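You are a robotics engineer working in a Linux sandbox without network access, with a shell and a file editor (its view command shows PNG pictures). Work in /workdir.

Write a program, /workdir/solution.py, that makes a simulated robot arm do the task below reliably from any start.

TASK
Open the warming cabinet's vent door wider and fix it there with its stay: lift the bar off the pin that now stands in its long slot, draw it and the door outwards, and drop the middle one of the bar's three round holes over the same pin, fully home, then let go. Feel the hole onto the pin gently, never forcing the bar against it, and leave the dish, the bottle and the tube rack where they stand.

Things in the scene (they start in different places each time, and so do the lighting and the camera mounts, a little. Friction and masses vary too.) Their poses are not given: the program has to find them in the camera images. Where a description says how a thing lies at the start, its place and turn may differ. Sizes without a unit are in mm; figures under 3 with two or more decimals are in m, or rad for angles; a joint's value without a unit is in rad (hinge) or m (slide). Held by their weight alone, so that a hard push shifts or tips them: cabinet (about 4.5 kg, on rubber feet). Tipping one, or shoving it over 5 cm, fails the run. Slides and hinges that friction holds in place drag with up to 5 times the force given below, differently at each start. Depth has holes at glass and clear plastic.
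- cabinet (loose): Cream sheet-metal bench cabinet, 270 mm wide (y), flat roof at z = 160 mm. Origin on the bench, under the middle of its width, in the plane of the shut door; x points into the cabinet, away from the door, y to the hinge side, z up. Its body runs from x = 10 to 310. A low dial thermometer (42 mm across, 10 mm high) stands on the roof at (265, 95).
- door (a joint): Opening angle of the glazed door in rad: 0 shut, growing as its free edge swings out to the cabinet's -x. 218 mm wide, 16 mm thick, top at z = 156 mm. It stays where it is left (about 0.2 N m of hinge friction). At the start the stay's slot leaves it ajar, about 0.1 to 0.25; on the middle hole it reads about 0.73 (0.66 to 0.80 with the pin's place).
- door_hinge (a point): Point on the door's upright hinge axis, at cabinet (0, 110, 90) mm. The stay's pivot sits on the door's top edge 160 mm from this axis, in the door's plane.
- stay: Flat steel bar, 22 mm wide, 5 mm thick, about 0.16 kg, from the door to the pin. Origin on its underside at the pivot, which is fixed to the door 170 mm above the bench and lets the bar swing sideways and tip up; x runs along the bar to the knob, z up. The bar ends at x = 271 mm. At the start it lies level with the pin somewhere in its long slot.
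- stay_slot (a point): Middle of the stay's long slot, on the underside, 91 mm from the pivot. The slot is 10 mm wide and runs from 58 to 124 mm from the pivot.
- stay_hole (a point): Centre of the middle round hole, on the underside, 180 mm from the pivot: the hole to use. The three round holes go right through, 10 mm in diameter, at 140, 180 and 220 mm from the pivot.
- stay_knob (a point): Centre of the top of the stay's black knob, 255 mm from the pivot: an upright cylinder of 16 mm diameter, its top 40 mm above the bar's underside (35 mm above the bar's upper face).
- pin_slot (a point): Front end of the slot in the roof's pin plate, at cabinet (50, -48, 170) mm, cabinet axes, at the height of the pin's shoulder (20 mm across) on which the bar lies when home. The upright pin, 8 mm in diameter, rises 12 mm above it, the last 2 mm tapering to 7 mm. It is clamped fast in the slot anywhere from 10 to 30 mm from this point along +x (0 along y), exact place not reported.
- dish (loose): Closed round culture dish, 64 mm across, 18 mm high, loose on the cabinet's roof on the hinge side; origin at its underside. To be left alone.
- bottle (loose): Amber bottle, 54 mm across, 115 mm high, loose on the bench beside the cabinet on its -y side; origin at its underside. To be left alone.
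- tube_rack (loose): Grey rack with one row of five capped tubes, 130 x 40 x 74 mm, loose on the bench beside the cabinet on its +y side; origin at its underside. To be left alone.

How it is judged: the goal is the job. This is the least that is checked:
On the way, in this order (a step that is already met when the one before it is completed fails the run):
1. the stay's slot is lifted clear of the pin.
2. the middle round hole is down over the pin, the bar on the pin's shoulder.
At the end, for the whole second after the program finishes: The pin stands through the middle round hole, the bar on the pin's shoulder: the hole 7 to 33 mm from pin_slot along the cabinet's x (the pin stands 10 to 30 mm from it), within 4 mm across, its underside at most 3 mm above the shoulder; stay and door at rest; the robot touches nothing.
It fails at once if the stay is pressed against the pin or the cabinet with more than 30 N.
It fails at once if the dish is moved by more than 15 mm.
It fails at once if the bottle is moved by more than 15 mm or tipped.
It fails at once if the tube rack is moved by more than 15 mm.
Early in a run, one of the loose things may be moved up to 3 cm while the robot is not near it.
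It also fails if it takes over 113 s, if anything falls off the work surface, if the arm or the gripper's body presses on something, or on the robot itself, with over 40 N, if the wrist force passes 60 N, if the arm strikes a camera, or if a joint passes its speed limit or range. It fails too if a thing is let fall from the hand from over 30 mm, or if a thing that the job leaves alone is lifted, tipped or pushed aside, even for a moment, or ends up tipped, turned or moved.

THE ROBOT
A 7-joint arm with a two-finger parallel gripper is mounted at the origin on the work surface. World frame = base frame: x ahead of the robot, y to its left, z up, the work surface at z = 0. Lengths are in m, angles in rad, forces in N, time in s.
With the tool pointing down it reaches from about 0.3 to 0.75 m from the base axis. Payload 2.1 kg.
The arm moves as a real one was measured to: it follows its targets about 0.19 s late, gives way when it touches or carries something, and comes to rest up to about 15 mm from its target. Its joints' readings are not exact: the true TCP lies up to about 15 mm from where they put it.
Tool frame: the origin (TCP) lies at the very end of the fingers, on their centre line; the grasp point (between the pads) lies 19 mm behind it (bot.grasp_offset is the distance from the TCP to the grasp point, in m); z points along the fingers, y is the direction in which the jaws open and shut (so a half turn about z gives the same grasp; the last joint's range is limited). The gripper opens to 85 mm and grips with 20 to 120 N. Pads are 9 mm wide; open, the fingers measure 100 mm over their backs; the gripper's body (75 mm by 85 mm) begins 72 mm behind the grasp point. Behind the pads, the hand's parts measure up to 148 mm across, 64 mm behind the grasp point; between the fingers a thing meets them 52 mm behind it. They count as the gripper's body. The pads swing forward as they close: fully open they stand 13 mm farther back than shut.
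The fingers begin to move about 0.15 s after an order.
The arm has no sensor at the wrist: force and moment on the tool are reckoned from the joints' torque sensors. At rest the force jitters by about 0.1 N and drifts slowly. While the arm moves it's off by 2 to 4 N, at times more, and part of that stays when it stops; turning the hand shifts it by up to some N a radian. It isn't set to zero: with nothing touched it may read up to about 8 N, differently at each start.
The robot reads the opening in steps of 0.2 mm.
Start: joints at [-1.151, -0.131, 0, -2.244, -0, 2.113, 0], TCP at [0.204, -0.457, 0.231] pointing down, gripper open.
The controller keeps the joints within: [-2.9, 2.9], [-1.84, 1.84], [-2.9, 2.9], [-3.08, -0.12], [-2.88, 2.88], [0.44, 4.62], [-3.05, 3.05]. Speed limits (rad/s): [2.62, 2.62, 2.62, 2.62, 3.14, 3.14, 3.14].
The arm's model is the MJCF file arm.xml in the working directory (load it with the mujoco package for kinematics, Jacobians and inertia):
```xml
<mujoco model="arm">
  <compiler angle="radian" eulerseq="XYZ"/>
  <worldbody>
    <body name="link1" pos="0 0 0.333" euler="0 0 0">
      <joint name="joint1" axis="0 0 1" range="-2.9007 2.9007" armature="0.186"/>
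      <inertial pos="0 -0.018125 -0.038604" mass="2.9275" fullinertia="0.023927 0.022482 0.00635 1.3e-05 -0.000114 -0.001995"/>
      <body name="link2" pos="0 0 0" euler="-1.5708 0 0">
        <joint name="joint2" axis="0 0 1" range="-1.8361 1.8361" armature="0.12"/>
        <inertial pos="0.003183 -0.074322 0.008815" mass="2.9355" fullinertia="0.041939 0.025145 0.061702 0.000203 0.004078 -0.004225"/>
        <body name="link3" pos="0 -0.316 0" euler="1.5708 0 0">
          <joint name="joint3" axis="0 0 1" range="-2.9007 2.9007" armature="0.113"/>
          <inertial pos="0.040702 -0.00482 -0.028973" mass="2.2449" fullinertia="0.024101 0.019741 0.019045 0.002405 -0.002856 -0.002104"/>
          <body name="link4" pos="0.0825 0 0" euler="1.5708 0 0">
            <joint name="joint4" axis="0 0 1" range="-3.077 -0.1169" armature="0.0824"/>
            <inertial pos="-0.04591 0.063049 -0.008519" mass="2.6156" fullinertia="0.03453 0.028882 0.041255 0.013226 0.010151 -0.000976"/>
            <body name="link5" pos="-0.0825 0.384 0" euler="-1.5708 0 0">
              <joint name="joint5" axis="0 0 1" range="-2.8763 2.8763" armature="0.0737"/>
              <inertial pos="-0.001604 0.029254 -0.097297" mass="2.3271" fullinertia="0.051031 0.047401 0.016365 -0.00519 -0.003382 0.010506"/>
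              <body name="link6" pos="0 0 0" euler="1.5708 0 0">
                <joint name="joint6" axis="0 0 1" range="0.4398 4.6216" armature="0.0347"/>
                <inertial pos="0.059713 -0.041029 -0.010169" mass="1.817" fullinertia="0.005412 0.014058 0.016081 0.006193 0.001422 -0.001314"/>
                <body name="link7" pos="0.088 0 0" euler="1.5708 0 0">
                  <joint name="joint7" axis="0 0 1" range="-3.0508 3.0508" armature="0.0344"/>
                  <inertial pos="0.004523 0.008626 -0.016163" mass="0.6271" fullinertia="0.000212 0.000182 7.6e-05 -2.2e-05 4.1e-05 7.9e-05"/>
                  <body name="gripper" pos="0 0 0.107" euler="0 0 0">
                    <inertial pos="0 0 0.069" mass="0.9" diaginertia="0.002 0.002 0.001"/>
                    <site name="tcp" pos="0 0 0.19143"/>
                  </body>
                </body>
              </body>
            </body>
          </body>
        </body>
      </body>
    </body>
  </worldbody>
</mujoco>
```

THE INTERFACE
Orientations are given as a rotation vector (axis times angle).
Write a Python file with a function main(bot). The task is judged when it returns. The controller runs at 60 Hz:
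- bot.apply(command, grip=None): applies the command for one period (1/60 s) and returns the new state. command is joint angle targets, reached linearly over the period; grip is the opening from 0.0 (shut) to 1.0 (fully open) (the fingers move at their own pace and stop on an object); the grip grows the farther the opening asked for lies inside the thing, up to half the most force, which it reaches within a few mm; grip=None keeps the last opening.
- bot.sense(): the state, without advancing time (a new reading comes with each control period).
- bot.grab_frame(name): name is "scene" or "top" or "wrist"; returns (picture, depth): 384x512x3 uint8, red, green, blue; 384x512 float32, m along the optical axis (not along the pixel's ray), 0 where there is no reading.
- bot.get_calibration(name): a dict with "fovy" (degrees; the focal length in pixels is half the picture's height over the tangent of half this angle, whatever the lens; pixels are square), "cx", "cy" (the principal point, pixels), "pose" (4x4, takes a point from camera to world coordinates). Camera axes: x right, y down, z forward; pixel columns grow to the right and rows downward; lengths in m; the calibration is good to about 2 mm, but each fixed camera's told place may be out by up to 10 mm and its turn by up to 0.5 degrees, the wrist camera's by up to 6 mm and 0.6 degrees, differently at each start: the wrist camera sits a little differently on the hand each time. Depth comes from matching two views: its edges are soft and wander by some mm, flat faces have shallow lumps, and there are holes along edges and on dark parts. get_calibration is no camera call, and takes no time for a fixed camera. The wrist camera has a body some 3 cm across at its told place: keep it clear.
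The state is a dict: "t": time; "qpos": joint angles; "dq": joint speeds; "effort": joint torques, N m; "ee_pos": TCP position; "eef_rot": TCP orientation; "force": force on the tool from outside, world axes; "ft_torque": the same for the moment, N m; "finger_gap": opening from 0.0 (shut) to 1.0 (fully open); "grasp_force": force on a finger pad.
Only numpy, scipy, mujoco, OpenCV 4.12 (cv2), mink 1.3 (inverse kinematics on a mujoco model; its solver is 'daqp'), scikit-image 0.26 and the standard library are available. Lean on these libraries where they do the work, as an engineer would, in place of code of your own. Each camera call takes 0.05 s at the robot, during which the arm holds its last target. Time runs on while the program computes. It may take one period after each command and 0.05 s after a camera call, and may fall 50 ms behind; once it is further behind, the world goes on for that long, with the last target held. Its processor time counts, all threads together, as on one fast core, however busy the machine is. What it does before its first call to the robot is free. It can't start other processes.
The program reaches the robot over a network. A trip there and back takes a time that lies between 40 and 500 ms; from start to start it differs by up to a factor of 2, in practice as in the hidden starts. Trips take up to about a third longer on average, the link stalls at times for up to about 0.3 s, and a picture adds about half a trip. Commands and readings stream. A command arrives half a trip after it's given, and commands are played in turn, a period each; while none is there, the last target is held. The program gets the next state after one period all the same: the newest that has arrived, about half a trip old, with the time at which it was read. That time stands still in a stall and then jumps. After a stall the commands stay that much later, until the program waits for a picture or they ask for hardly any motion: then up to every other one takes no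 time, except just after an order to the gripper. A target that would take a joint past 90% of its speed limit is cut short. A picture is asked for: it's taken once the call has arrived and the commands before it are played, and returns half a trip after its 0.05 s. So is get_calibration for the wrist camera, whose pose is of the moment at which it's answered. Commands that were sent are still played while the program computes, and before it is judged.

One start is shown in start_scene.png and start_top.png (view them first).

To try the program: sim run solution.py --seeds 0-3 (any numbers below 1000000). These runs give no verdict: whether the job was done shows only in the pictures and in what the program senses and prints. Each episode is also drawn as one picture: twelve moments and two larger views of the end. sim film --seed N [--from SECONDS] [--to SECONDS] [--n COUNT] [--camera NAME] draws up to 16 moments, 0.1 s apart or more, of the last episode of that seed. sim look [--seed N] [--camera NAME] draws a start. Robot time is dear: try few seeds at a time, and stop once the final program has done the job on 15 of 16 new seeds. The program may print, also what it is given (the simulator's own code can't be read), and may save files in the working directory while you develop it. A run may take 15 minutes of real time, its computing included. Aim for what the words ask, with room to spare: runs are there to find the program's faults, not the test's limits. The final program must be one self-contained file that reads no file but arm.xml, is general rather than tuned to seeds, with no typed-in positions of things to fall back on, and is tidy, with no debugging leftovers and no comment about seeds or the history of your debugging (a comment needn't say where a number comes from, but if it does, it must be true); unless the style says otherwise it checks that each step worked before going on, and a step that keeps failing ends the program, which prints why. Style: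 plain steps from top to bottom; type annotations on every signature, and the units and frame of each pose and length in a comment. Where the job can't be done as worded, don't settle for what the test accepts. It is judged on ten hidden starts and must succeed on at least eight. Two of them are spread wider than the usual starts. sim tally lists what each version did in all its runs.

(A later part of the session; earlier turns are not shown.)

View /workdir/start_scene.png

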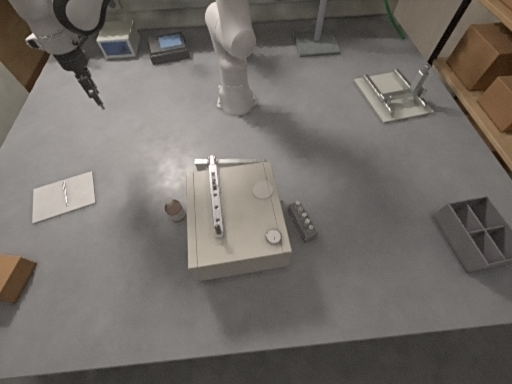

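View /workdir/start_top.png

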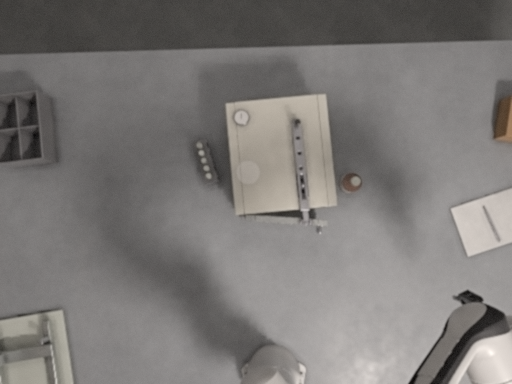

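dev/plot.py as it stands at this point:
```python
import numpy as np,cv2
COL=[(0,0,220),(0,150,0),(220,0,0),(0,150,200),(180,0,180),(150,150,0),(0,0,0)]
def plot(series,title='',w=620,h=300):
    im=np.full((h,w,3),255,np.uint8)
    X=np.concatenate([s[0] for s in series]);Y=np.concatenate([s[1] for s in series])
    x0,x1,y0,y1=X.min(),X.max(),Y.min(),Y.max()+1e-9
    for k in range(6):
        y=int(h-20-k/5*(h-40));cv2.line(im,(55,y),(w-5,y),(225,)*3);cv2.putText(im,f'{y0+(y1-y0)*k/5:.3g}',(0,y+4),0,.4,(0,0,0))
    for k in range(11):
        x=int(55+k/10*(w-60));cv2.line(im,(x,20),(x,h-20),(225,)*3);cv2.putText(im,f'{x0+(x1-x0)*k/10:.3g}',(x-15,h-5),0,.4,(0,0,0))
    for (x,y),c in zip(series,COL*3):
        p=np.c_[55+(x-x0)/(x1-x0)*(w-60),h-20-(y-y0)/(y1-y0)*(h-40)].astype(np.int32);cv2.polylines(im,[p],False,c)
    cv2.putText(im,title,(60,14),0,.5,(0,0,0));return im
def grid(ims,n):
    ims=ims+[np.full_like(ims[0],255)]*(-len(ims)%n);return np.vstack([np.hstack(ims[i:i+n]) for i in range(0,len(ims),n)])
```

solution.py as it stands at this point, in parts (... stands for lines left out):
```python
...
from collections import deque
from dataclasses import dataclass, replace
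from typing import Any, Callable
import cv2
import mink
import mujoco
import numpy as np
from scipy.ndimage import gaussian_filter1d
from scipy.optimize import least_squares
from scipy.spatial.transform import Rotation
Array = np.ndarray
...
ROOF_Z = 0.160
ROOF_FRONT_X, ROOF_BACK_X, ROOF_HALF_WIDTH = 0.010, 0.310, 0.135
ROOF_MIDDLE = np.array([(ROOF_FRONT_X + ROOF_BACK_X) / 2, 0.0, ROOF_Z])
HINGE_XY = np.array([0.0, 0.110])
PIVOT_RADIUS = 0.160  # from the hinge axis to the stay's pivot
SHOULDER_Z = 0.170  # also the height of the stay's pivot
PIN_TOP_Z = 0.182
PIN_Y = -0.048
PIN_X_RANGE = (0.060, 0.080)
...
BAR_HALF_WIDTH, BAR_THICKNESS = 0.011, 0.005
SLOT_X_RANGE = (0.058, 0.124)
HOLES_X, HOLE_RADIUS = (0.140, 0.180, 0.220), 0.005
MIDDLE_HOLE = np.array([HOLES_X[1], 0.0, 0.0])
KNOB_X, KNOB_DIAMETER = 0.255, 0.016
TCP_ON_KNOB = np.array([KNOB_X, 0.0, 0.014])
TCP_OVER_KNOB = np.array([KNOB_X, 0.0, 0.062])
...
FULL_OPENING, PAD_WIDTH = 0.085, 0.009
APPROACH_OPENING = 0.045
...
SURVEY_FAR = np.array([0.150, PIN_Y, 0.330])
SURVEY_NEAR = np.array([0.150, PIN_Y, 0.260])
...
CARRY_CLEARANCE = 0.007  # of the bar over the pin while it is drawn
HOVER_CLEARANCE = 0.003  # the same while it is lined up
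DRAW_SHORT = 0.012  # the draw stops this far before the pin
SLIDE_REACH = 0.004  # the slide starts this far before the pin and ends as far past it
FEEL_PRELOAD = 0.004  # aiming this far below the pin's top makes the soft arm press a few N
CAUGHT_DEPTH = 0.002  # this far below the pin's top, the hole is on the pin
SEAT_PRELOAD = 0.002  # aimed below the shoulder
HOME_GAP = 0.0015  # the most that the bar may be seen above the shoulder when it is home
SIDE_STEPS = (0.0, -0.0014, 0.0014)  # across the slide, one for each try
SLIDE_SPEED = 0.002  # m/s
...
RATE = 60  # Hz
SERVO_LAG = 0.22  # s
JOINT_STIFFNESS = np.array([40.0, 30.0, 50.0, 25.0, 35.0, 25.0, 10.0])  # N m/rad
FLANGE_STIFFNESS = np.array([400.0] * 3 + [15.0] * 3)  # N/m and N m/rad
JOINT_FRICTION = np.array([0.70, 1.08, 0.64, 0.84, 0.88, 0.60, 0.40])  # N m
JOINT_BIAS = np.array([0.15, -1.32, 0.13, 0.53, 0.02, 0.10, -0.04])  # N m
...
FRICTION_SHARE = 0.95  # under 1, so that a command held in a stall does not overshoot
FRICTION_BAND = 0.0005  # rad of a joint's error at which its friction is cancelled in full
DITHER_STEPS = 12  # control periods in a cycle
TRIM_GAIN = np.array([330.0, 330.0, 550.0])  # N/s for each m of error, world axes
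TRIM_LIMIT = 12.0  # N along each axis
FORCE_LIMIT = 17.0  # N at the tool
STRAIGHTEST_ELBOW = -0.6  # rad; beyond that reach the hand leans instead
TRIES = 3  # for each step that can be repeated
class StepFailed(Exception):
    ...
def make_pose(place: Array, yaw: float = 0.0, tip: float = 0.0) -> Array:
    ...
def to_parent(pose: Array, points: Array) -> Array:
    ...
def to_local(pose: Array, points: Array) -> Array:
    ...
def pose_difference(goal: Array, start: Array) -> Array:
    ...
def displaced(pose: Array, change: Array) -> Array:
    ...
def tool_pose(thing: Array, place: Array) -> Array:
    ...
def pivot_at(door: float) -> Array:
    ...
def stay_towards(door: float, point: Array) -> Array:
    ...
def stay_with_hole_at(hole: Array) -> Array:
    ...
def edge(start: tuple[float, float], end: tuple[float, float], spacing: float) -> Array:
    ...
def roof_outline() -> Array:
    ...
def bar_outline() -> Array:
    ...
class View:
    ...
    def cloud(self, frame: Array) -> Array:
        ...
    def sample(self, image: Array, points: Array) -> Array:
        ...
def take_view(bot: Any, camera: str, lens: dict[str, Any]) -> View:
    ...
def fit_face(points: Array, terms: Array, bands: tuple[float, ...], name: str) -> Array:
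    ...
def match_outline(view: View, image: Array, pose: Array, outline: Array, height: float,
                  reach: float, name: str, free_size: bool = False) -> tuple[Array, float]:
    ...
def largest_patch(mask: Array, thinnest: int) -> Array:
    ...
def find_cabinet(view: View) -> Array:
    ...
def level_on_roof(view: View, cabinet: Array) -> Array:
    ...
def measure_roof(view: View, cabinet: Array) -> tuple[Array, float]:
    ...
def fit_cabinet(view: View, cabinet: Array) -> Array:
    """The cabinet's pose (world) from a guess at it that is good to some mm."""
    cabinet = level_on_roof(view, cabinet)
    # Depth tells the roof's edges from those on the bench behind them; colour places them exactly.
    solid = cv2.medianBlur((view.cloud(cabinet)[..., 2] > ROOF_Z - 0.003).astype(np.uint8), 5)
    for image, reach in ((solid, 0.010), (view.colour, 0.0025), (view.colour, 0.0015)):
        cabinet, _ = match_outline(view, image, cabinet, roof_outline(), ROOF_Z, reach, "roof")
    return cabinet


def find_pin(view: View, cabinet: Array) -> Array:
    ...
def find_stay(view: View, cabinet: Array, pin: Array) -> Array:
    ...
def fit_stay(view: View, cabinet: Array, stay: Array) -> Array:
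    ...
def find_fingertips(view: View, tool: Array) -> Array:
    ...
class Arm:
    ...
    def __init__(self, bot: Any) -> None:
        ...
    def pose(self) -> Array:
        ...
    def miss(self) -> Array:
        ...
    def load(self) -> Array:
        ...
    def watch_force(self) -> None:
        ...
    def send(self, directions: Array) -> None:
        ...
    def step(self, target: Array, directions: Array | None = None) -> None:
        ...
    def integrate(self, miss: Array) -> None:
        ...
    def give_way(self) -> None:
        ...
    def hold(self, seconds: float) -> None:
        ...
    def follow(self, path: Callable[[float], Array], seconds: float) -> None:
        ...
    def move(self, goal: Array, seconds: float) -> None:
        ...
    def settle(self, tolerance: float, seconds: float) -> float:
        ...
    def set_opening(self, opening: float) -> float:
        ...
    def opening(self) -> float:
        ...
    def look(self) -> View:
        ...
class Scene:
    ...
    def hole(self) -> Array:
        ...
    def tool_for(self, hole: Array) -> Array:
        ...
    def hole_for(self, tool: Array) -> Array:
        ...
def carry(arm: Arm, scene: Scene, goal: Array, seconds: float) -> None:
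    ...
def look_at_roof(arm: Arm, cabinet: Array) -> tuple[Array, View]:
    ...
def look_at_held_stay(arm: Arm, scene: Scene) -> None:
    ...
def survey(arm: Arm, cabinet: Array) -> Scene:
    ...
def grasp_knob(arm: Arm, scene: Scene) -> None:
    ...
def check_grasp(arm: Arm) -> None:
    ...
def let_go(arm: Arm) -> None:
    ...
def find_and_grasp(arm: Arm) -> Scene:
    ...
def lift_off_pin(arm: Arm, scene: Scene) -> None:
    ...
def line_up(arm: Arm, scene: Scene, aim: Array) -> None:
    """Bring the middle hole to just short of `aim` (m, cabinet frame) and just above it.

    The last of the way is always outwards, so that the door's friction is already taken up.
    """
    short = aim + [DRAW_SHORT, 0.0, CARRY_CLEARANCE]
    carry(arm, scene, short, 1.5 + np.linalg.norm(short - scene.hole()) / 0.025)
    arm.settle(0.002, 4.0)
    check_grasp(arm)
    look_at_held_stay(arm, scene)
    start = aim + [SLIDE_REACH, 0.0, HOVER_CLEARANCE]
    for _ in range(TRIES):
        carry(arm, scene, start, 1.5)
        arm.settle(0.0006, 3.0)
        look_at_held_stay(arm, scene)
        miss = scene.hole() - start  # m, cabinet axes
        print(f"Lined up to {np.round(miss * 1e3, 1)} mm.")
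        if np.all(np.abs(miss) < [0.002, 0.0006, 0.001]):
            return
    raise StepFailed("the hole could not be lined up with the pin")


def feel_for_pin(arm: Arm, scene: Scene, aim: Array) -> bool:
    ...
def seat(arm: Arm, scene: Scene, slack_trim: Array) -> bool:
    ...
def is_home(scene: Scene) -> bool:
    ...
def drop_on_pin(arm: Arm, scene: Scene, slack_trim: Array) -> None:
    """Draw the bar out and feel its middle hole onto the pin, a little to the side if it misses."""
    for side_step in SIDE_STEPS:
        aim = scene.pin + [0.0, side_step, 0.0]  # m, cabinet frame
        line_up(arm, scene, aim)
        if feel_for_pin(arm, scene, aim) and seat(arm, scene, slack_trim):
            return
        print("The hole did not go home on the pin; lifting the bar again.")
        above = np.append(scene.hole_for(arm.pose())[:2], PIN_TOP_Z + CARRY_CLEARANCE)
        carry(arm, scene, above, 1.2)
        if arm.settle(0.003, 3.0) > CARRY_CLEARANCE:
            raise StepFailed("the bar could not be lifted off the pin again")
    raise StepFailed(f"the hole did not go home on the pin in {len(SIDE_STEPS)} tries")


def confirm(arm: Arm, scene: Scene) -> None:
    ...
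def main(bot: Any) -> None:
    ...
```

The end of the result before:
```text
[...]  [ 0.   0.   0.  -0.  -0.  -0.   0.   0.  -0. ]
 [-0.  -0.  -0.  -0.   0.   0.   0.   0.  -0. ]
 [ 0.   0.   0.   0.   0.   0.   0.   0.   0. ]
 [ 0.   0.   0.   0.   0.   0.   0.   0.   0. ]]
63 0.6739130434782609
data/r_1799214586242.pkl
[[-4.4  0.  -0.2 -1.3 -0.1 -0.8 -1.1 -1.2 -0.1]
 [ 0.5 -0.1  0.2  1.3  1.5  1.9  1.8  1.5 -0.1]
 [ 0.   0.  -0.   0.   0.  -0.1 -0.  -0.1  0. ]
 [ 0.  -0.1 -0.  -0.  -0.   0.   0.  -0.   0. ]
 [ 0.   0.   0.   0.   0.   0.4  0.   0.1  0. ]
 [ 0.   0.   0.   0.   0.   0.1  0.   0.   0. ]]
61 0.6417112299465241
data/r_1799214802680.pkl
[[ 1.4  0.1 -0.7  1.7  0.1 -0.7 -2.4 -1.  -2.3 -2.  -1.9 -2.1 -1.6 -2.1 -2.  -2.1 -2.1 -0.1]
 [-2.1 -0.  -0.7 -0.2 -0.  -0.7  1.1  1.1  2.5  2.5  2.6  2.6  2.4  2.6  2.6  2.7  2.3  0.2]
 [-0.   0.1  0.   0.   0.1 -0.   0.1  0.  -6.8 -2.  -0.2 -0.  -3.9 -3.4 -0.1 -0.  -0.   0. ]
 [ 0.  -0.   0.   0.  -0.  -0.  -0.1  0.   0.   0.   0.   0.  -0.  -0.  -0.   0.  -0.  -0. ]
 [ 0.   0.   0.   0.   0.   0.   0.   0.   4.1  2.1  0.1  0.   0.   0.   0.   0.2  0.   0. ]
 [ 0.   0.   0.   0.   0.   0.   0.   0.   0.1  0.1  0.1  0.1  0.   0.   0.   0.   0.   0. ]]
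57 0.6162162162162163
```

```bash
cd /workdir; cat > dev/a8.py <<'E'
import pickle,glob,sys;sys.path[:0]=['.','dev']
from solution import *
import solution as S
np.set_printoptions(precision=1,suppress=True,linewidth=200)
ls=S.least_squares
def w(f,*a,**k):
    r=ls(f,*a,**k);J=(f(np.array([1e-3,0,0,0]))-f(np.zeros(4)))[:-4];m=abs(J)>1e-6
    print('  ',r.x*1e3,r.status,(-f(np.zeros(4))[:-4]/np.where(m,J,1))[m]);return r
S.least_squares=w
D=pickle.load(open(sys.argv[1],'rb'))
v,g,c,st=D['shots'][8]
for dx in(-.004,0,.004):print(dx);fit_cabinet(v,g@make_pose(np.array([dx,0,0])))
c=fit_cabinet(v,g)
im=cv2.applyColorMap(np.nan_to_num((v.cloud(c)[...,2]-.14)/.04*255).clip(0,255).astype(np.uint8),cv2.COLORMAP_TURBO)
cv2.imwrite('/tmp/z.png',cv2.resize(np.hstack([im,v.colour[...,::-1]]),None,fx=1.8,fy=1.8))
E
python dev/a8.py data/r_1799214802680.pkl
```

View /tmp/z.png

```text
-0.004
   [  0.3   0.  -12.6   0. ] 2 [ 2.5  1.7  2.3  1.5  1.7  2.3  0.3 -0.5  1.   1.7  0.8]
   [2.4 0.9 6.8 0. ] 2 [-2.2 -2.1  1.8  1.9  1.8  1.9  1.6  1.8  2.   0.4  0.5  0.9  1.9]
   [ 0.2 -0.   0.5  0. ] 2 [ 0.6 -0.1  0.2  0.7 -0.1  0.3  0.7 -0.1  1.1 -0.4  0. ]
0
   [ -3.7  -0.  -12.8   0. ] 2 [-1.5 -2.3 -1.8 -2.5 -2.3 -1.8 -3.7 -4.5 -3.  -2.3 -3.3]
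   [2.4 0.9 7.  0. ] 2 [-2.2 -1.9  1.8  1.9  1.8  1.9  1.5  1.7  2.   0.2  0.5  0.9  1.9]
   [ 0.2 -0.   0.6  0. ] 2 [ 0.6 -0.   0.2  0.7 -0.1  0.3  0.7 -0.1  1.1 -0.4  0. ]
0.004
   [ -7.7  -0.1 -13.2   0. ] 2 [-5.5 -6.3 -5.7 -6.5 -6.3 -5.7 -7.7 -8.5 -7.  -6.3 -7.2]
   [2.4 1.  7.3 0. ] 2 [-2.2 -1.9  1.7  1.9  1.8  1.9  1.5  1.7  1.9 -0.1  0.5  0.9  1.9]
   [0.2 0.  0.7 0. ] 2 [ 0.6 -0.   0.2  0.7 -0.1  0.3  0.7 -0.1  1.1 -0.4  0. ]
   [ -3.7  -0.  -12.8   0. ] 2 [-1.5 -2.3 -1.8 -2.5 -2.3 -1.8 -3.7 -4.5 -3.  -2.3 -3.3]
   [2.4 0.9 7.  0. ] 2 [-2.2 -1.9  1.8  1.9  1.8  1.9  1.5  1.7  2.   0.2  0.5  0.9  1.9]
   [ 0.2 -0.   0.6  0. ] 2 [ 0.6 -0.   0.2  0.7 -0.1  0.3  0.7 -0.1  1.1 -0.4  0. ]
```

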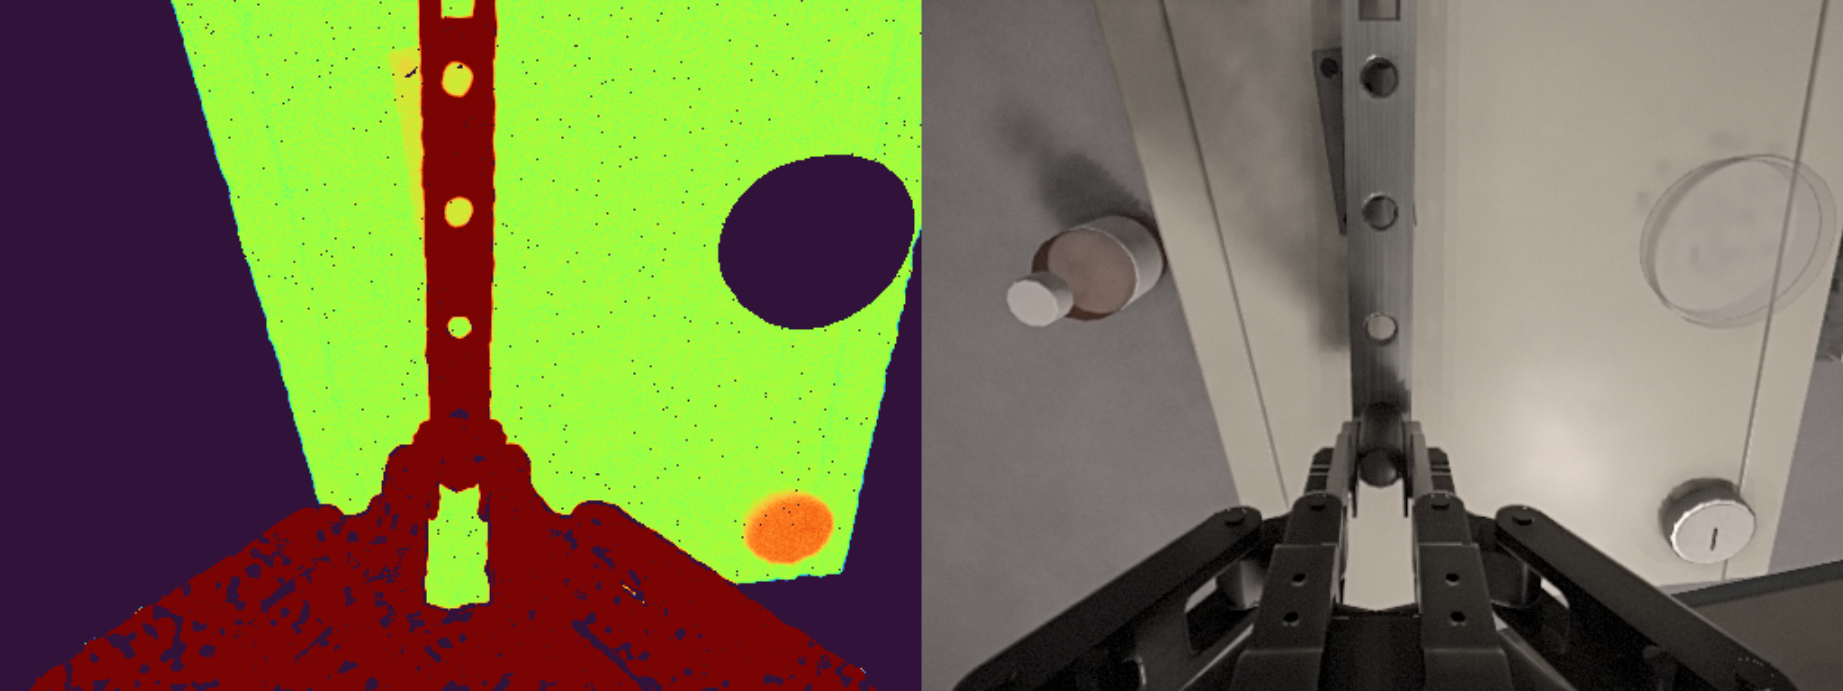

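```bash
cd /workdir; cat > dev/a9.py <<'E'
import pickle,glob,sys;sys.path[:0]=['.','dev']
from solution import *
np.set_printoptions(precision=1,suppress=True,linewidth=200)
Ds=[pickle.load(open(f,'rb')) for f in sys.argv[1:]]
for th in(.003,.01,.03,.08):
  for dil in(1,3):
    o=[]
    for D in Ds:
        for v,g,c,st in D['shots']:
            c=fit_cabinet(v,g)
            solid=cv2.dilate(cv2.medianBlur((v.cloud(c)[...,2]>ROOF_Z-th).astype(np.uint8),5),np.ones((dil,dil)))
            r,_=match_outline(v,solid,c,roof_outline(),ROOF_Z,.01,'r');P=np.array([[.03,-.135,.16],[.31,.1,.16]])
            o.append((to_local(c,to_parent(r,P))-P)[:,:2].ravel()*1e3)
    o=np.array(o);print(th,dil,np.sqrt((o**2).mean(0)),abs(o).max(0))
E
python dev/a9.py $(ls data/r_* | tail -5)
```

```text
0.003 1 [1.7 0.7 1.6 1.4] [4.1 1.8 2.7 2.9]
0.003 3 [0.4 0.7 0.5 0.4] [1.1 1.2 1.2 0.9]
0.01 1 [1.3 0.5 1.  0.9] [2.9 1.4 1.9 2.2]
0.01 3 [0.5 0.9 0.5 0.4] [1.7 1.5 1.2 1.1]
0.03 1 [0.7 0.6 0.7 0.5] [1.9 1.1 1.7 1.2]
0.03 3 [1.  1.1 0.7 0.6] [2.6 2.  1.5 1.7]
0.08 1 [0.5 0.7 0.6 0.4] [1.5 1.3 1.7 0.9]
0.08 3 [1.3 1.3 1.  0.8] [3.2 2.3 2.  2. ]
```

```bash
cd /workdir; python - <<'E'
s=open('solution.py').read()
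def rep(a,b):
    global s
    assert s.count(a)==1,a
    s=s.replace(a,b)
rep("""ROOF_Z - 0.003).astype(np.uint8), 5)
""","""ROOF_Z - 0.003).astype(np.uint8), 5)
    solid = cv2.dilate(solid, np.ones((3, 3), np.uint8))  # soft depth eats a pixel off each edge
""")
rep("""    start = aim + [SLIDE_REACH, 0.0, HOVER_CLEARANCE]
""","""    if arm.trim @ scene.cabinet[:3, 0] > 0:  # the door was pushed back: its friction now reverses
        arm.trim = arm.trim * [-0.7, -0.7, 0.0]
    start = aim + [SLIDE_REACH, 0.0, HOVER_CLEARANCE]
""")
rep("""        carry(arm, scene, above, 1.2)
""","""        arm.trim = slack_trim.copy()
        carry(arm, scene, above, 1.2)
""")
rep('''    """Draw the bar out and feel its middle hole onto the pin, a little to the side if it misses."""
''','''    """Draw the bar out and feel its middle hole onto the pin, a little to the side if it misses.

    `slack_trim` is the arm's trim (N, world axes) with no pull on the knob.
    """
''')
open('solution.py','w').write(s)
E
awk 'length>100{print FILENAME": "FNR}' solution.py; python dev/a7.py $(ls data/r_* | tail -5) | grep -v data; sed -n '/^# -* the steps/,$p' solution.py
```

```text
[[ 0.4  0.1  0.3 -1.7 -0.3 -0.8 -0.7 -0.6  0.3]
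 [-0.5 -0.   0.3  3.   2.5  3.1  3.2  3.2  0. ]
 [ 0.   0.1  0.  -0.2  0.  -0.3 -0.  -0.   0. ]
 [-0.  -0.  -0.   0.2 -0.1  0.1 -0.  -0.  -0. ]
 [ 0.   0.   0.   0.   0.   0.   0.   0.   0. ]
 [ 0.   0.   0.   0.   0.   0.   0.   0.   0. ]]
62 0.7289719626168224
[[-1.2  0.1  0.2 -0.6  0.4  0.2 -0.8 -0.8 -0.1]
 [-2.4  0.   0.6  2.   1.8  2.3  2.4  2.4 -0. ]
 [ 0.   0.1 -0.  -0.   0.  -0.  -0.  -0.   0.1]
 [ 0.   0.  -0.   0.   0.   0.   0.   0.  -0. ]
 [ 0.   0.   0.   0.   0.   0.   0.   0.1  0. ]
 [ 0.   0.   0.   0.   0.   0.   0.   0.   0. ]]
63 0.7619047619047619
[[-1.9 -0.   0.1 -0.8  0.7 -0.8 -1.2 -1.7 -0.2]
 [-0.3  0.  -0.3  0.9  1.2  2.   2.   1.8 -0.1]
 [ 0.  -0.  -0.  -0.  -0.   0.   0.   0.  -0. ]
 [-0.   0.  -0.  -0.   0.   0.   0.   0.  -0. ]
 [ 0.   0.   0.   0.   0.   0.   0.   0.   0. ]
 [ 0.   0.   0.   0.   0.   0.   0.   0.   0. ]]
62 0.8266666666666667
[[-4.4  0.1 -0.3 -1.3 -0.1 -0.8 -1.1 -1.2 -0.1]
 [ 0.5 -0.1  0.3  1.3  1.6  1.9  1.8  1.5 -0.1]
 [-0.   0.1 -0.   0.  -0.  -0.1 -0.   0.   0. ]
 [ 0.  -0.1  0.  -0.   0.   0.   0.   0.  -0. ]
 [ 0.   0.   0.   0.   0.   0.   0.   0.   0. ]
 [ 0.   0.   0.   0.   0.   0.   0.   0.   0. ]]
59 0.8777777777777778
[[ 1.4  0.1 -0.7  1.7  0.2 -0.7 -2.4 -1.  -2.3 -2.  -2.  -2.1 -1.5 -2.1 -2.  -2.1 -2.1 -0.1]
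 [-2.1 -0.  -0.7 -0.2 -0.  -0.7  1.   1.1  2.6  2.5  2.5  2.6  2.5  2.6  2.6  2.7  2.3  0.2]
 [-0.   0.1  0.   0.   0.1  0.   0.1  0.  -6.8 -2.  -0.2 -0.  -3.8 -3.3 -0.1 -0.  -0.   0. ]
 [ 0.  -0.   0.  -0.  -0.   0.  -0.1 -0.   0.1  0.  -0.   0.   0.1 -0.  -0.   0.  -0.  -0. ]
 [ 0.   0.   0.   0.   0.   0.   0.   0.   0.   0.1  0.   0.   0.   0.   0.   0.   0.   0. ]
 [ 0.   0.   0.   0.   0.   0.   0.   0.   0.   0.   0.   0.   0.   0.   0.   0.   0.   0. ]]
62 0.7419354838709677
# ---------------------------------------------------------------- the steps

def survey(arm: Arm, cabinet: Array) -> Scene:
    """Measure the cabinet, the pin and the stay from above the cabinet's rough pose (world)."""
    arm.grip = 0.0
    raised = arm.target.copy()
    raised[2, 3] = SURVEY_FAR[2]
    arm.move(raised, 0.7)
    arm.move(tool_pose(cabinet, SURVEY_FAR), 2.6)
    cabinet, view = look_at_roof(arm, cabinet)

    # The shut fingers end at the TCP, so where they are seen corrects the camera's mount.
    arm.mount[:3, 3] -= find_fingertips(view, arm.pose())
    arm.grip = APPROACH_OPENING / FULL_OPENING
    arm.move(tool_pose(cabinet, SURVEY_NEAR), 1.2)
    cabinet, view = look_at_roof(arm, cabinet)
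    arm.watch_force()
    pin = find_pin(view, cabinet)
    return Scene(cabinet, fit_stay(view, cabinet, find_stay(view, cabinet, pin)), pin, TCP_ON_KNOB)


def grasp_knob(arm: Arm, scene: Scene) -> None:
    """Take the knob between the pads, with the wrist camera over the bar."""
    arm.move(tool_pose(scene.cabinet @ scene.stay, TCP_OVER_KNOB), 1.4)
    arm.settle(0.002, 2.5)
    view = arm.look()
    scene.cabinet = fit_cabinet(view, scene.cabinet)
    scene.stay = fit_stay(view, scene.cabinet, scene.stay)
    arm.move(tool_pose(scene.cabinet @ scene.stay, TCP_ON_KNOB), 1.8)
    if arm.settle(0.0008, 3.5) > 0.003:
        raise StepFailed("the fingers did not get down beside the knob")
    arm.set_opening(0.0)
    check_grasp(arm)
    look_at_held_stay(arm, scene)
    if abs(scene.tcp[0] - KNOB_X) > 0.7 * PAD_WIDTH / 2:
        raise StepFailed("the knob is at the edge of the pads")


def check_grasp(arm: Arm) -> None:
    """Make sure that the fingers are shut on something as thick as the knob."""
    if abs(arm.opening() - KNOB_DIAMETER) > 0.006:
        raise StepFailed(f"the fingers are {arm.opening() * 1e3:.0f} mm apart, not on the knob")


def let_go(arm: Arm) -> None:
    """Open the fingers and rise clear of the knob."""
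    if arm.set_opening(APPROACH_OPENING) < 2 * KNOB_DIAMETER:
        raise StepFailed("the fingers did not open")
    rise = TCP_OVER_KNOB - TCP_ON_KNOB
    arm.move(displaced(arm.target, np.append(rise, np.zeros(3))), 1.2)


def find_and_grasp(arm: Arm) -> Scene:
    """Find the cabinet from overhead, survey it and grasp the knob, trying again if need be."""
    cabinet = find_cabinet(take_view(arm.bot, "top", arm.bot.get_calibration("top")))
    for _ in range(TRIES):
        try:
            scene = survey(arm, cabinet)
            grasp_knob(arm, scene)
            return scene
        except StepFailed as failure:
            print(f"No hold on the knob: {failure}.")
            let_go(arm)
    raise StepFailed(f"the knob was not grasped in {TRIES} tries")


def lift_off_pin(arm: Arm, scene: Scene) -> None:
    """Tip the bar up about its pivot until its slot is clear of the pin."""
    pin_along = to_local(scene.stay, scene.pin)[0]  # m, stay frame
    tip = np.arctan2(PIN_TOP_Z + CARRY_CLEARANCE - SHOULDER_Z, pin_along)
    lifted = to_parent(scene.stay @ make_pose(np.zeros(3), tip=tip), MIDDLE_HOLE)
    for _ in range(TRIES):
        carry(arm, scene, lifted, 2.5)
        arm.settle(0.003, 2.0)
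        check_grasp(arm)
        look_at_held_stay(arm, scene)
        clearance = -to_local(stay_with_hole_at(scene.hole()), scene.pin)[2]  # m
        if clearance > CARRY_CLEARANCE / 2:
            print(f"Lifted the bar {clearance * 1e3:.1f} mm clear of the pin.")
            return
    raise StepFailed("the bar did not come clear of the pin")


def line_up(arm: Arm, scene: Scene, aim: Array) -> None:
    """Bring the middle hole to just short of `aim` (m, cabinet frame) and just above it.

    The last of the way is always outwards, so that the door's friction is already taken up.
    """
    short = aim + [DRAW_SHORT, 0.0, CARRY_CLEARANCE]
    carry(arm, scene, short, 1.5 + np.linalg.norm(short - scene.hole()) / 0.025)
    arm.settle(0.002, 4.0)
    check_grasp(arm)
    look_at_held_stay(arm, scene)
    if arm.trim @ scene.cabinet[:3, 0] > 0:  # the door was pushed back: its friction now reverses
        arm.trim = arm.trim * [-0.7, -0.7, 0.0]
    start = aim + [SLIDE_REACH, 0.0, HOVER_CLEARANCE]
    for _ in range(TRIES):
        carry(arm, scene, start, 1.5)
        arm.settle(0.0006, 3.0)
        look_at_held_stay(arm, scene)
        miss = scene.hole() - start  # m, cabinet axes
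        print(f"Lined up to {np.round(miss * 1e3, 1)} mm.")
        if np.all(np.abs(miss) < [0.002, 0.0006, 0.001]):
            return
    raise StepFailed("the hole could not be lined up with the pin")


def feel_for_pin(arm: Arm, scene: Scene, aim: Array) -> bool:
    """Rest the bar lightly on the pin and slide its hole over `aim` (m, cabinet frame).

    Returns whether the bar sank, which it can only do where the hole is on the pin.
    """
    start = aim + [SLIDE_REACH, 0.0, -FEEL_PRELOAD]
    carry(arm, scene, start, 1.2)
    for step, travel in enumerate(np.arange(0.0, 4 * SLIDE_REACH, SLIDE_SPEED / RATE)):
        hole = scene.hole_for(arm.pose())
        if hole[2] < PIN_TOP_Z - CAUGHT_DEPTH:
            return True
        if hole[0] < aim[0] - SLIDE_REACH:
            break
        # Only the level part of the miss is trimmed; a dither leaves the joints free either way.
        goal = start - [travel, 0.0, 0.0]
        arm.integrate(scene.cabinet[:3, :2] @ (goal - hole)[:2])
        dither = 1.0 if step % DITHER_STEPS < DITHER_STEPS / 2 else -1.0
        arm.step(scene.tool_for(goal), np.full(7, dither))
    return False


def seat(arm: Arm, scene: Scene, slack_trim: Array) -> bool:
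    """Stop pulling, lower the caught bar to the shoulder, and return whether it is seen there.

    `slack_trim` is the arm's trim (N, world axes) with no pull on the knob.
    """
    caught = scene.hole_for(arm.pose())
    arm.trim = np.append(slack_trim[:2], arm.trim[2])
    for height in np.linspace(caught[2], SHOULDER_Z - SEAT_PRELOAD, 4)[1:]:
        carry(arm, scene, np.append(caught[:2], height), 0.5)
        if scene.hole_for(arm.pose())[2] > height + FEEL_PRELOAD + CAUGHT_DEPTH:
            break
    look_at_held_stay(arm, scene)
    return is_home(scene)


def is_home(scene: Scene) -> bool:
    """Whether the middle hole was last seen round the pin, with the bar on the shoulder."""
    hole = scene.hole()
    round_pin = np.linalg.norm(hole[:2] - scene.pin[:2]) < HOLE_RADIUS
    return bool(round_pin and hole[2] < SHOULDER_Z + HOME_GAP)


def drop_on_pin(arm: Arm, scene: Scene, slack_trim: Array) -> None:
    """Draw the bar out and feel its middle hole onto the pin, a little to the side if it misses.

    `slack_trim` is the arm's trim (N, world axes) with no pull on the knob.
    """
    for side_step in SIDE_STEPS:
        aim = scene.pin + [0.0, side_step, 0.0]  # m, cabinet frame
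        line_up(arm, scene, aim)
        if feel_for_pin(arm, scene, aim) and seat(arm, scene, slack_trim):
            return
        print("The hole did not go home on the pin; lifting the bar again.")
        above = np.append(scene.hole_for(arm.pose())[:2], PIN_TOP_Z + CARRY_CLEARANCE)
        arm.trim = slack_trim.copy()
        carry(arm, scene, above, 1.2)
        if arm.settle(0.003, 3.0) > CARRY_CLEARANCE:
            raise StepFailed("the bar could not be lifted off the pin again")
    raise StepFailed(f"the hole did not go home on the pin in {len(SIDE_STEPS)} tries")


def confirm(arm: Arm, scene: Scene) -> None:
    """Look at the stay left alone, and make sure that the pin stands through its middle hole."""
    arm.move(tool_pose(scene.cabinet, SURVEY_NEAR), 1.2)
    view = arm.look()
    scene.cabinet = fit_cabinet(view, scene.cabinet)
    scene.pin = find_pin(view, scene.cabinet)
    scene.stay = fit_stay(view, scene.cabinet, scene.stay)
    if not is_home(scene):
        raise StepFailed("the bar is not home after letting go")
    miss = scene.hole() - np.append(scene.pin[:2], SHOULDER_Z)  # m, cabinet axes
    print(f"Done: the middle hole is {np.round(miss * 1e3, 1)} mm from the foot of the pin.")


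def main(bot: Any) -> None:
    """Do the job, or print why it was given up."""
    arm = Arm(bot)
    try:
        scene = find_and_grasp(arm)
        slack_trim = arm.trim.copy()  # N, world axes
        lift_off_pin(arm, scene)
        drop_on_pin(arm, scene, slack_trim)
        let_go(arm)
        confirm(arm, scene)
    except StepFailed as failure:
        print(f"Stopped: {failure}.")
```

```bash
cd /workdir; sim run solution.py --seeds 100-103; sim run solution.py --seeds 104-107
```

```text
seed 100: ran (46.78 s, 0.62 s of it while the program computed)
  peaks (forces smoothed over 0.04 s; joint_speed as a share of its limit): {'wrist_N': 6.96, 'joint_speed': 0.21}
  printed:
    Lifted the bar 6.2 mm clear of the pin.
    Lined up to [ 1.  -0.4 -0.1] mm.
    Done: the middle hole is [-1.9  0.4  0.2] mm from the foot of the pin.
seed 101: ran (45.97 s, 0.6 s of it while the program computed)
  peaks (forces smoothed over 0.04 s; joint_speed as a share of its limit): {'wrist_N': 5.21, 'joint_speed': 0.31}
  printed:
    Lifted the bar 6.6 mm clear of the pin.
    Lined up to [ 0.6 -0.4 -0.1] mm.
    Done: the middle hole is [-1.8  0.4  0.2] mm from the foot of the pin.
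seed 102: ran (50.48 s, 0.61 s of it while the program computed)
  peaks (forces smoothed over 0.04 s; joint_speed as a share of its limit): {'wrist_N': 4.45, 'joint_speed': 0.27}
  printed:
    Lifted the bar 6.9 mm clear of the pin.
    Lined up to [ 0.8 -0.4 -0.1] mm.
    Done: the middle hole is [-2.   0.1  0.1] mm from the foot of the pin.
seed 103: ran (48.22 s, 0.65 s of it while the program computed)
  peaks (forces smoothed over 0.04 s; joint_speed as a share of its limit): {'wrist_N': 7.72, 'joint_speed': 0.24}
  printed:
    Lifted the bar 6.7 mm clear of the pin.
    Lined up to [ 0.2 -0.1 -0.3] mm.
    Done: the middle hole is [-2.  -0.2  0.2] mm from the foot of the pin.
seed 100 drawn, picture: /workdir/pics/film_14_100.png
seed 101 drawn, picture: /workdir/pics/film_14_101.png
seed 102 drawn, picture: /workdir/pics/film_14_102.png
seed 103 drawn, picture: /workdir/pics/film_14_103.png
4 run
seed 104: ran (47.7 s, 0.63 s of it while the program computed)
  peaks (forces smoothed over 0.04 s; joint_speed as a share of its limit): {'wrist_N': 6.69, 'joint_speed': 0.32}
  printed:
    Lifted the bar 6.6 mm clear of the pin.
    Lined up to [ 0.2 -0.3 -0.1] mm.
    Done: the middle hole is [-2.2  0.5  0.2] mm from the foot of the pin.
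seed 105: ran (48.53 s, 0.62 s of it while the program computed)
  peaks (forces smoothed over 0.04 s; joint_speed as a share of its limit): {'wrist_N': 5.23, 'joint_speed': 0.35}
  printed:
    Lifted the bar 6.4 mm clear of the pin.
    Lined up to [-0.9 -0.  -0.3] mm.
    Done: the middle hole is [-1.9  0.4  0.1] mm from the foot of the pin.
seed 106: ran (46.91 s, 0.6 s of it while the program computed)
  peaks (forces smoothed over 0.04 s; joint_speed as a share of its limit): {'wrist_N': 5.46, 'joint_speed': 0.24}
  printed:
    Lifted the bar 6.6 mm clear of the pin.
    Lined up to [ 0.6 -0.1 -0.1] mm.
    Done: the middle hole is [-2.3  0.1  0.2] mm from the foot of the pin.
seed 107: ran (47.83 s, 0.61 s of it while the program computed)
  peaks (forces smoothed over 0.04 s; joint_speed as a share of its limit): {'wrist_N': 4.85, 'joint_speed': 0.24}
  printed:
    Lifted the bar 6.5 mm clear of the pin.
    Lined up to [ 0.2 -0.1 -0.1] mm.
    Done: the middle hole is [-2.2 -0.3  0.2] mm from the foot of the pin.
seed 104 drawn, picture: /workdir/pics/film_18_104.png
seed 105 drawn, picture: /workdir/pics/film_18_105.png
seed 106 drawn, picture: /workdir/pics/film_18_106.png
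seed 107 drawn, picture: /workdir/pics/film_18_107.png
4 run
```

```bash
cd /workdir; sim run solution.py --seeds 108-111; sim run solution.py --seeds 112-115; sim tally solution.py; python - <<'E'
import cv2,glob,numpy as np,sys
sys.path.insert(0,'dev');from plot import grid
F=[glob.glob(f'pics/film_*_{s}.png')[0] for s in range(100,116)];I=[cv2.imread(f) for f in F]
cv2.imwrite('/tmp/m.png',grid([i[675:975,150:600] for i in I],4))
cv2.imwrite('/tmp/z.png',grid([cv2.resize(np.hstack([i[40:200,30:270],i[490:650,930:1170]]),None,fx=1.05,fy=1.05) for i in I],4))
E
```

View /tmp/m.png

View /tmp/z.png

```text
seed 108: ran (49.15 s, 0.62 s of it while the program computed)
  peaks (forces smoothed over 0.04 s; joint_speed as a share of its limit): {'wrist_N': 6.23, 'joint_speed': 0.23}
  printed:
    Lifted the bar 6.5 mm clear of the pin.
    Lined up to [ 0.3 -0.2 -0.2] mm.
    Done: the middle hole is [-1.8  0.2  0.2] mm from the foot of the pin.
seed 109: ran (47.0 s, 0.62 s of it while the program computed)
  peaks (forces smoothed over 0.04 s; joint_speed as a share of its limit): {'wrist_N': 5.27, 'joint_speed': 0.35}
  printed:
    Lifted the bar 6.7 mm clear of the pin.
    Lined up to [ 0.3  0.  -0.2] mm.
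    Done: the middle hole is [-1.8  0.4  0.1] mm from the foot of the pin.
seed 110: ran (48.88 s, 0.67 s of it while the program computed)
  peaks (forces smoothed over 0.04 s; joint_speed as a share of its limit): {'wrist_N': 3.47, 'joint_speed': 0.32}
  printed:
    Lifted the bar 6.2 mm clear of the pin.
    Lined up to [ 0.6 -0.4 -0. ] mm.
    Done: the middle hole is [-2.1  0.3  0.1] mm from the foot of the pin.
seed 111: ran (47.87 s, 0.61 s of it while the program computed)
  peaks (forces smoothed over 0.04 s; joint_speed as a share of its limit): {'wrist_N': 3.67, 'joint_speed': 0.2}
  printed:
    Lifted the bar 6.3 mm clear of the pin.
    Lined up to [ 0.4 -0.2 -0.1] mm.
    Done: the middle hole is [-2.2  0.8  0.2] mm from the foot of the pin.
seed 108 drawn, picture: /workdir/pics/film_22_108.png
seed 109 drawn, picture: /workdir/pics/film_22_109.png
seed 110 drawn, picture: /workdir/pics/film_22_110.png
seed 111 drawn, picture: /workdir/pics/film_22_111.png
4 run
seed 112: ran (50.33 s, 0.65 s of it while the program computed)
  peaks (forces smoothed over 0.04 s; joint_speed as a share of its limit): {'wrist_N': 6.27, 'joint_speed': 0.3}
  printed:
    Lifted the bar 6.7 mm clear of the pin.
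    Lined up to [ 0.1 -0.5 -0.3] mm.
    Done: the middle hole is [-1.7 -0.   0.2] mm from the foot of the pin.
seed 113: ran (44.85 s, 0.57 s of it while the program computed)
  peaks (forces smoothed over 0.04 s; joint_speed as a share of its limit): {'wrist_N': 5.28, 'joint_speed': 0.24}
  printed:
    Lifted the bar 6.7 mm clear of the pin.
    Lined up to [ 0.9 -0.2 -0.4] mm.
    Done: the middle hole is [-2.   0.3  0.3] mm from the foot of the pin.
seed 114: ran (47.63 s, 0.58 s of it while the program computed)
  peaks (forces smoothed over 0.04 s; joint_speed as a share of its limit): {'wrist_N': 6.52, 'joint_speed': 0.2}
  printed:
    Lifted the bar 6.5 mm clear of the pin.
    Lined up to [ 1.5 -0.4 -0.3] mm.
    Done: the middle hole is [-1.6 -0.3  0.3] mm from the foot of the pin.
seed 115: ran (52.99 s, 0.6 s of it while the program computed)
  peaks (forces smoothed over 0.04 s; joint_speed as a share of its limit): {'wrist_N': 7.8, 'joint_speed': 0.24}
  printed:
    Lifted the bar 6.8 mm clear of the pin.
    Lined up to [ 0.3  0.  -0.1] mm.
    Done: the middle hole is [-1.8 -0.3  0.2] mm from the foot of the pin.
seed 112 drawn, picture: /workdir/pics/film_26_112.png
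seed 113 drawn, picture: /workdir/pics/film_26_113.png
seed 114 drawn, picture: /workdir/pics/film_26_114.png
seed 115 drawn, picture: /workdir/pics/film_26_115.png
4 run
version 1, dev/p0.py: 1 runs, on seeds 1; peak wrist force 0 N, highest fall 0 mm, largest shift of a thing to be left alone 0 mm
version 2, dev/p1.py: 1 runs, on seeds 2; peak wrist force 1 N, highest fall 0 mm, largest shift of a thing to be left alone 0 mm
version 3, dev/p2.py: 1 runs, on seeds 3; peak wrist force 2 N, highest fall 0 mm, largest shift of a thing to be left alone 0 mm
version 4, dev/run.py: 1 runs, on seeds 2; peak wrist force 4 N, highest fall 0 mm, largest shift of a thing to be left alone 0 mm
version 5, dev/run.py: 1 runs, on seeds 2; peak wrist force 2 N, highest fall 0 mm, largest shift of a thing to be left alone 0 mm
version 6, dev/run.py: 4 runs, on seeds 3-6; peak wrist force 7 N, highest fall 0 mm, largest shift of a thing to be left alone 0 mm
version 7, dev/fault.py: 1 runs, on seeds 7; peak wrist force 6 N, highest fall 0 mm, largest shift of a thing to be left alone 0 mm
version 8, solution.py as it stands: 16 runs, on seeds 100-115; peak wrist force 8 N, highest fall 0 mm, largest shift of a thing to be left alone 0 mm
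```

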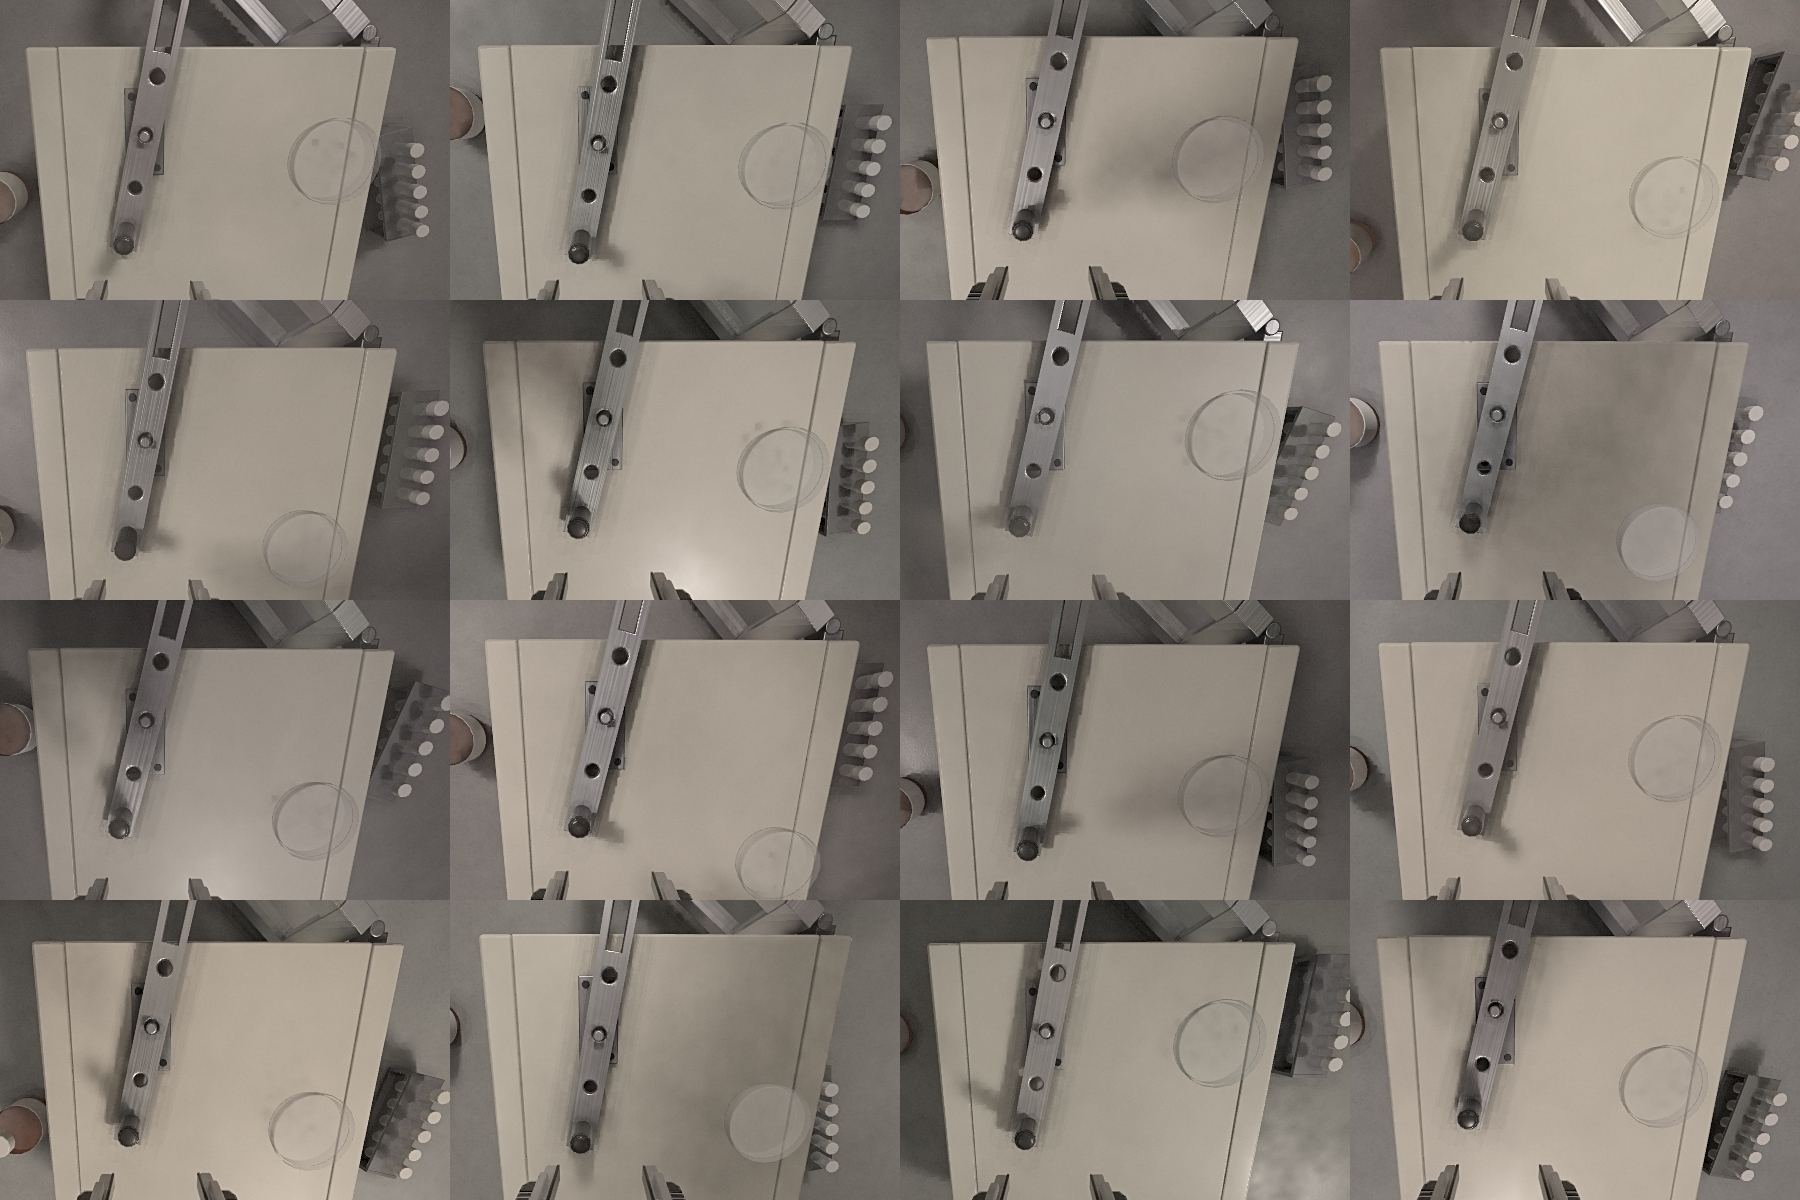

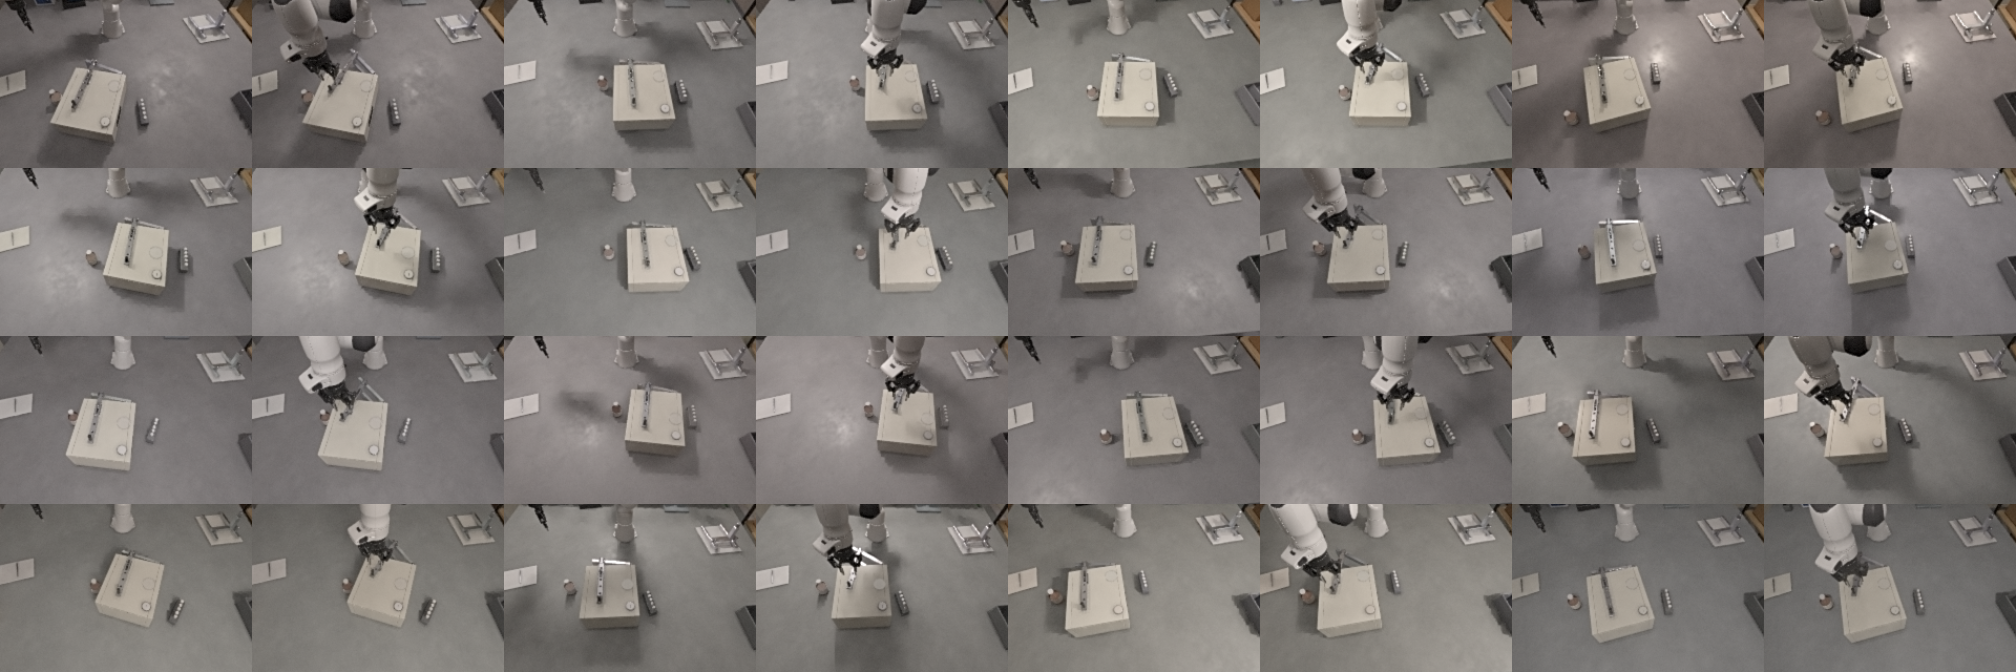

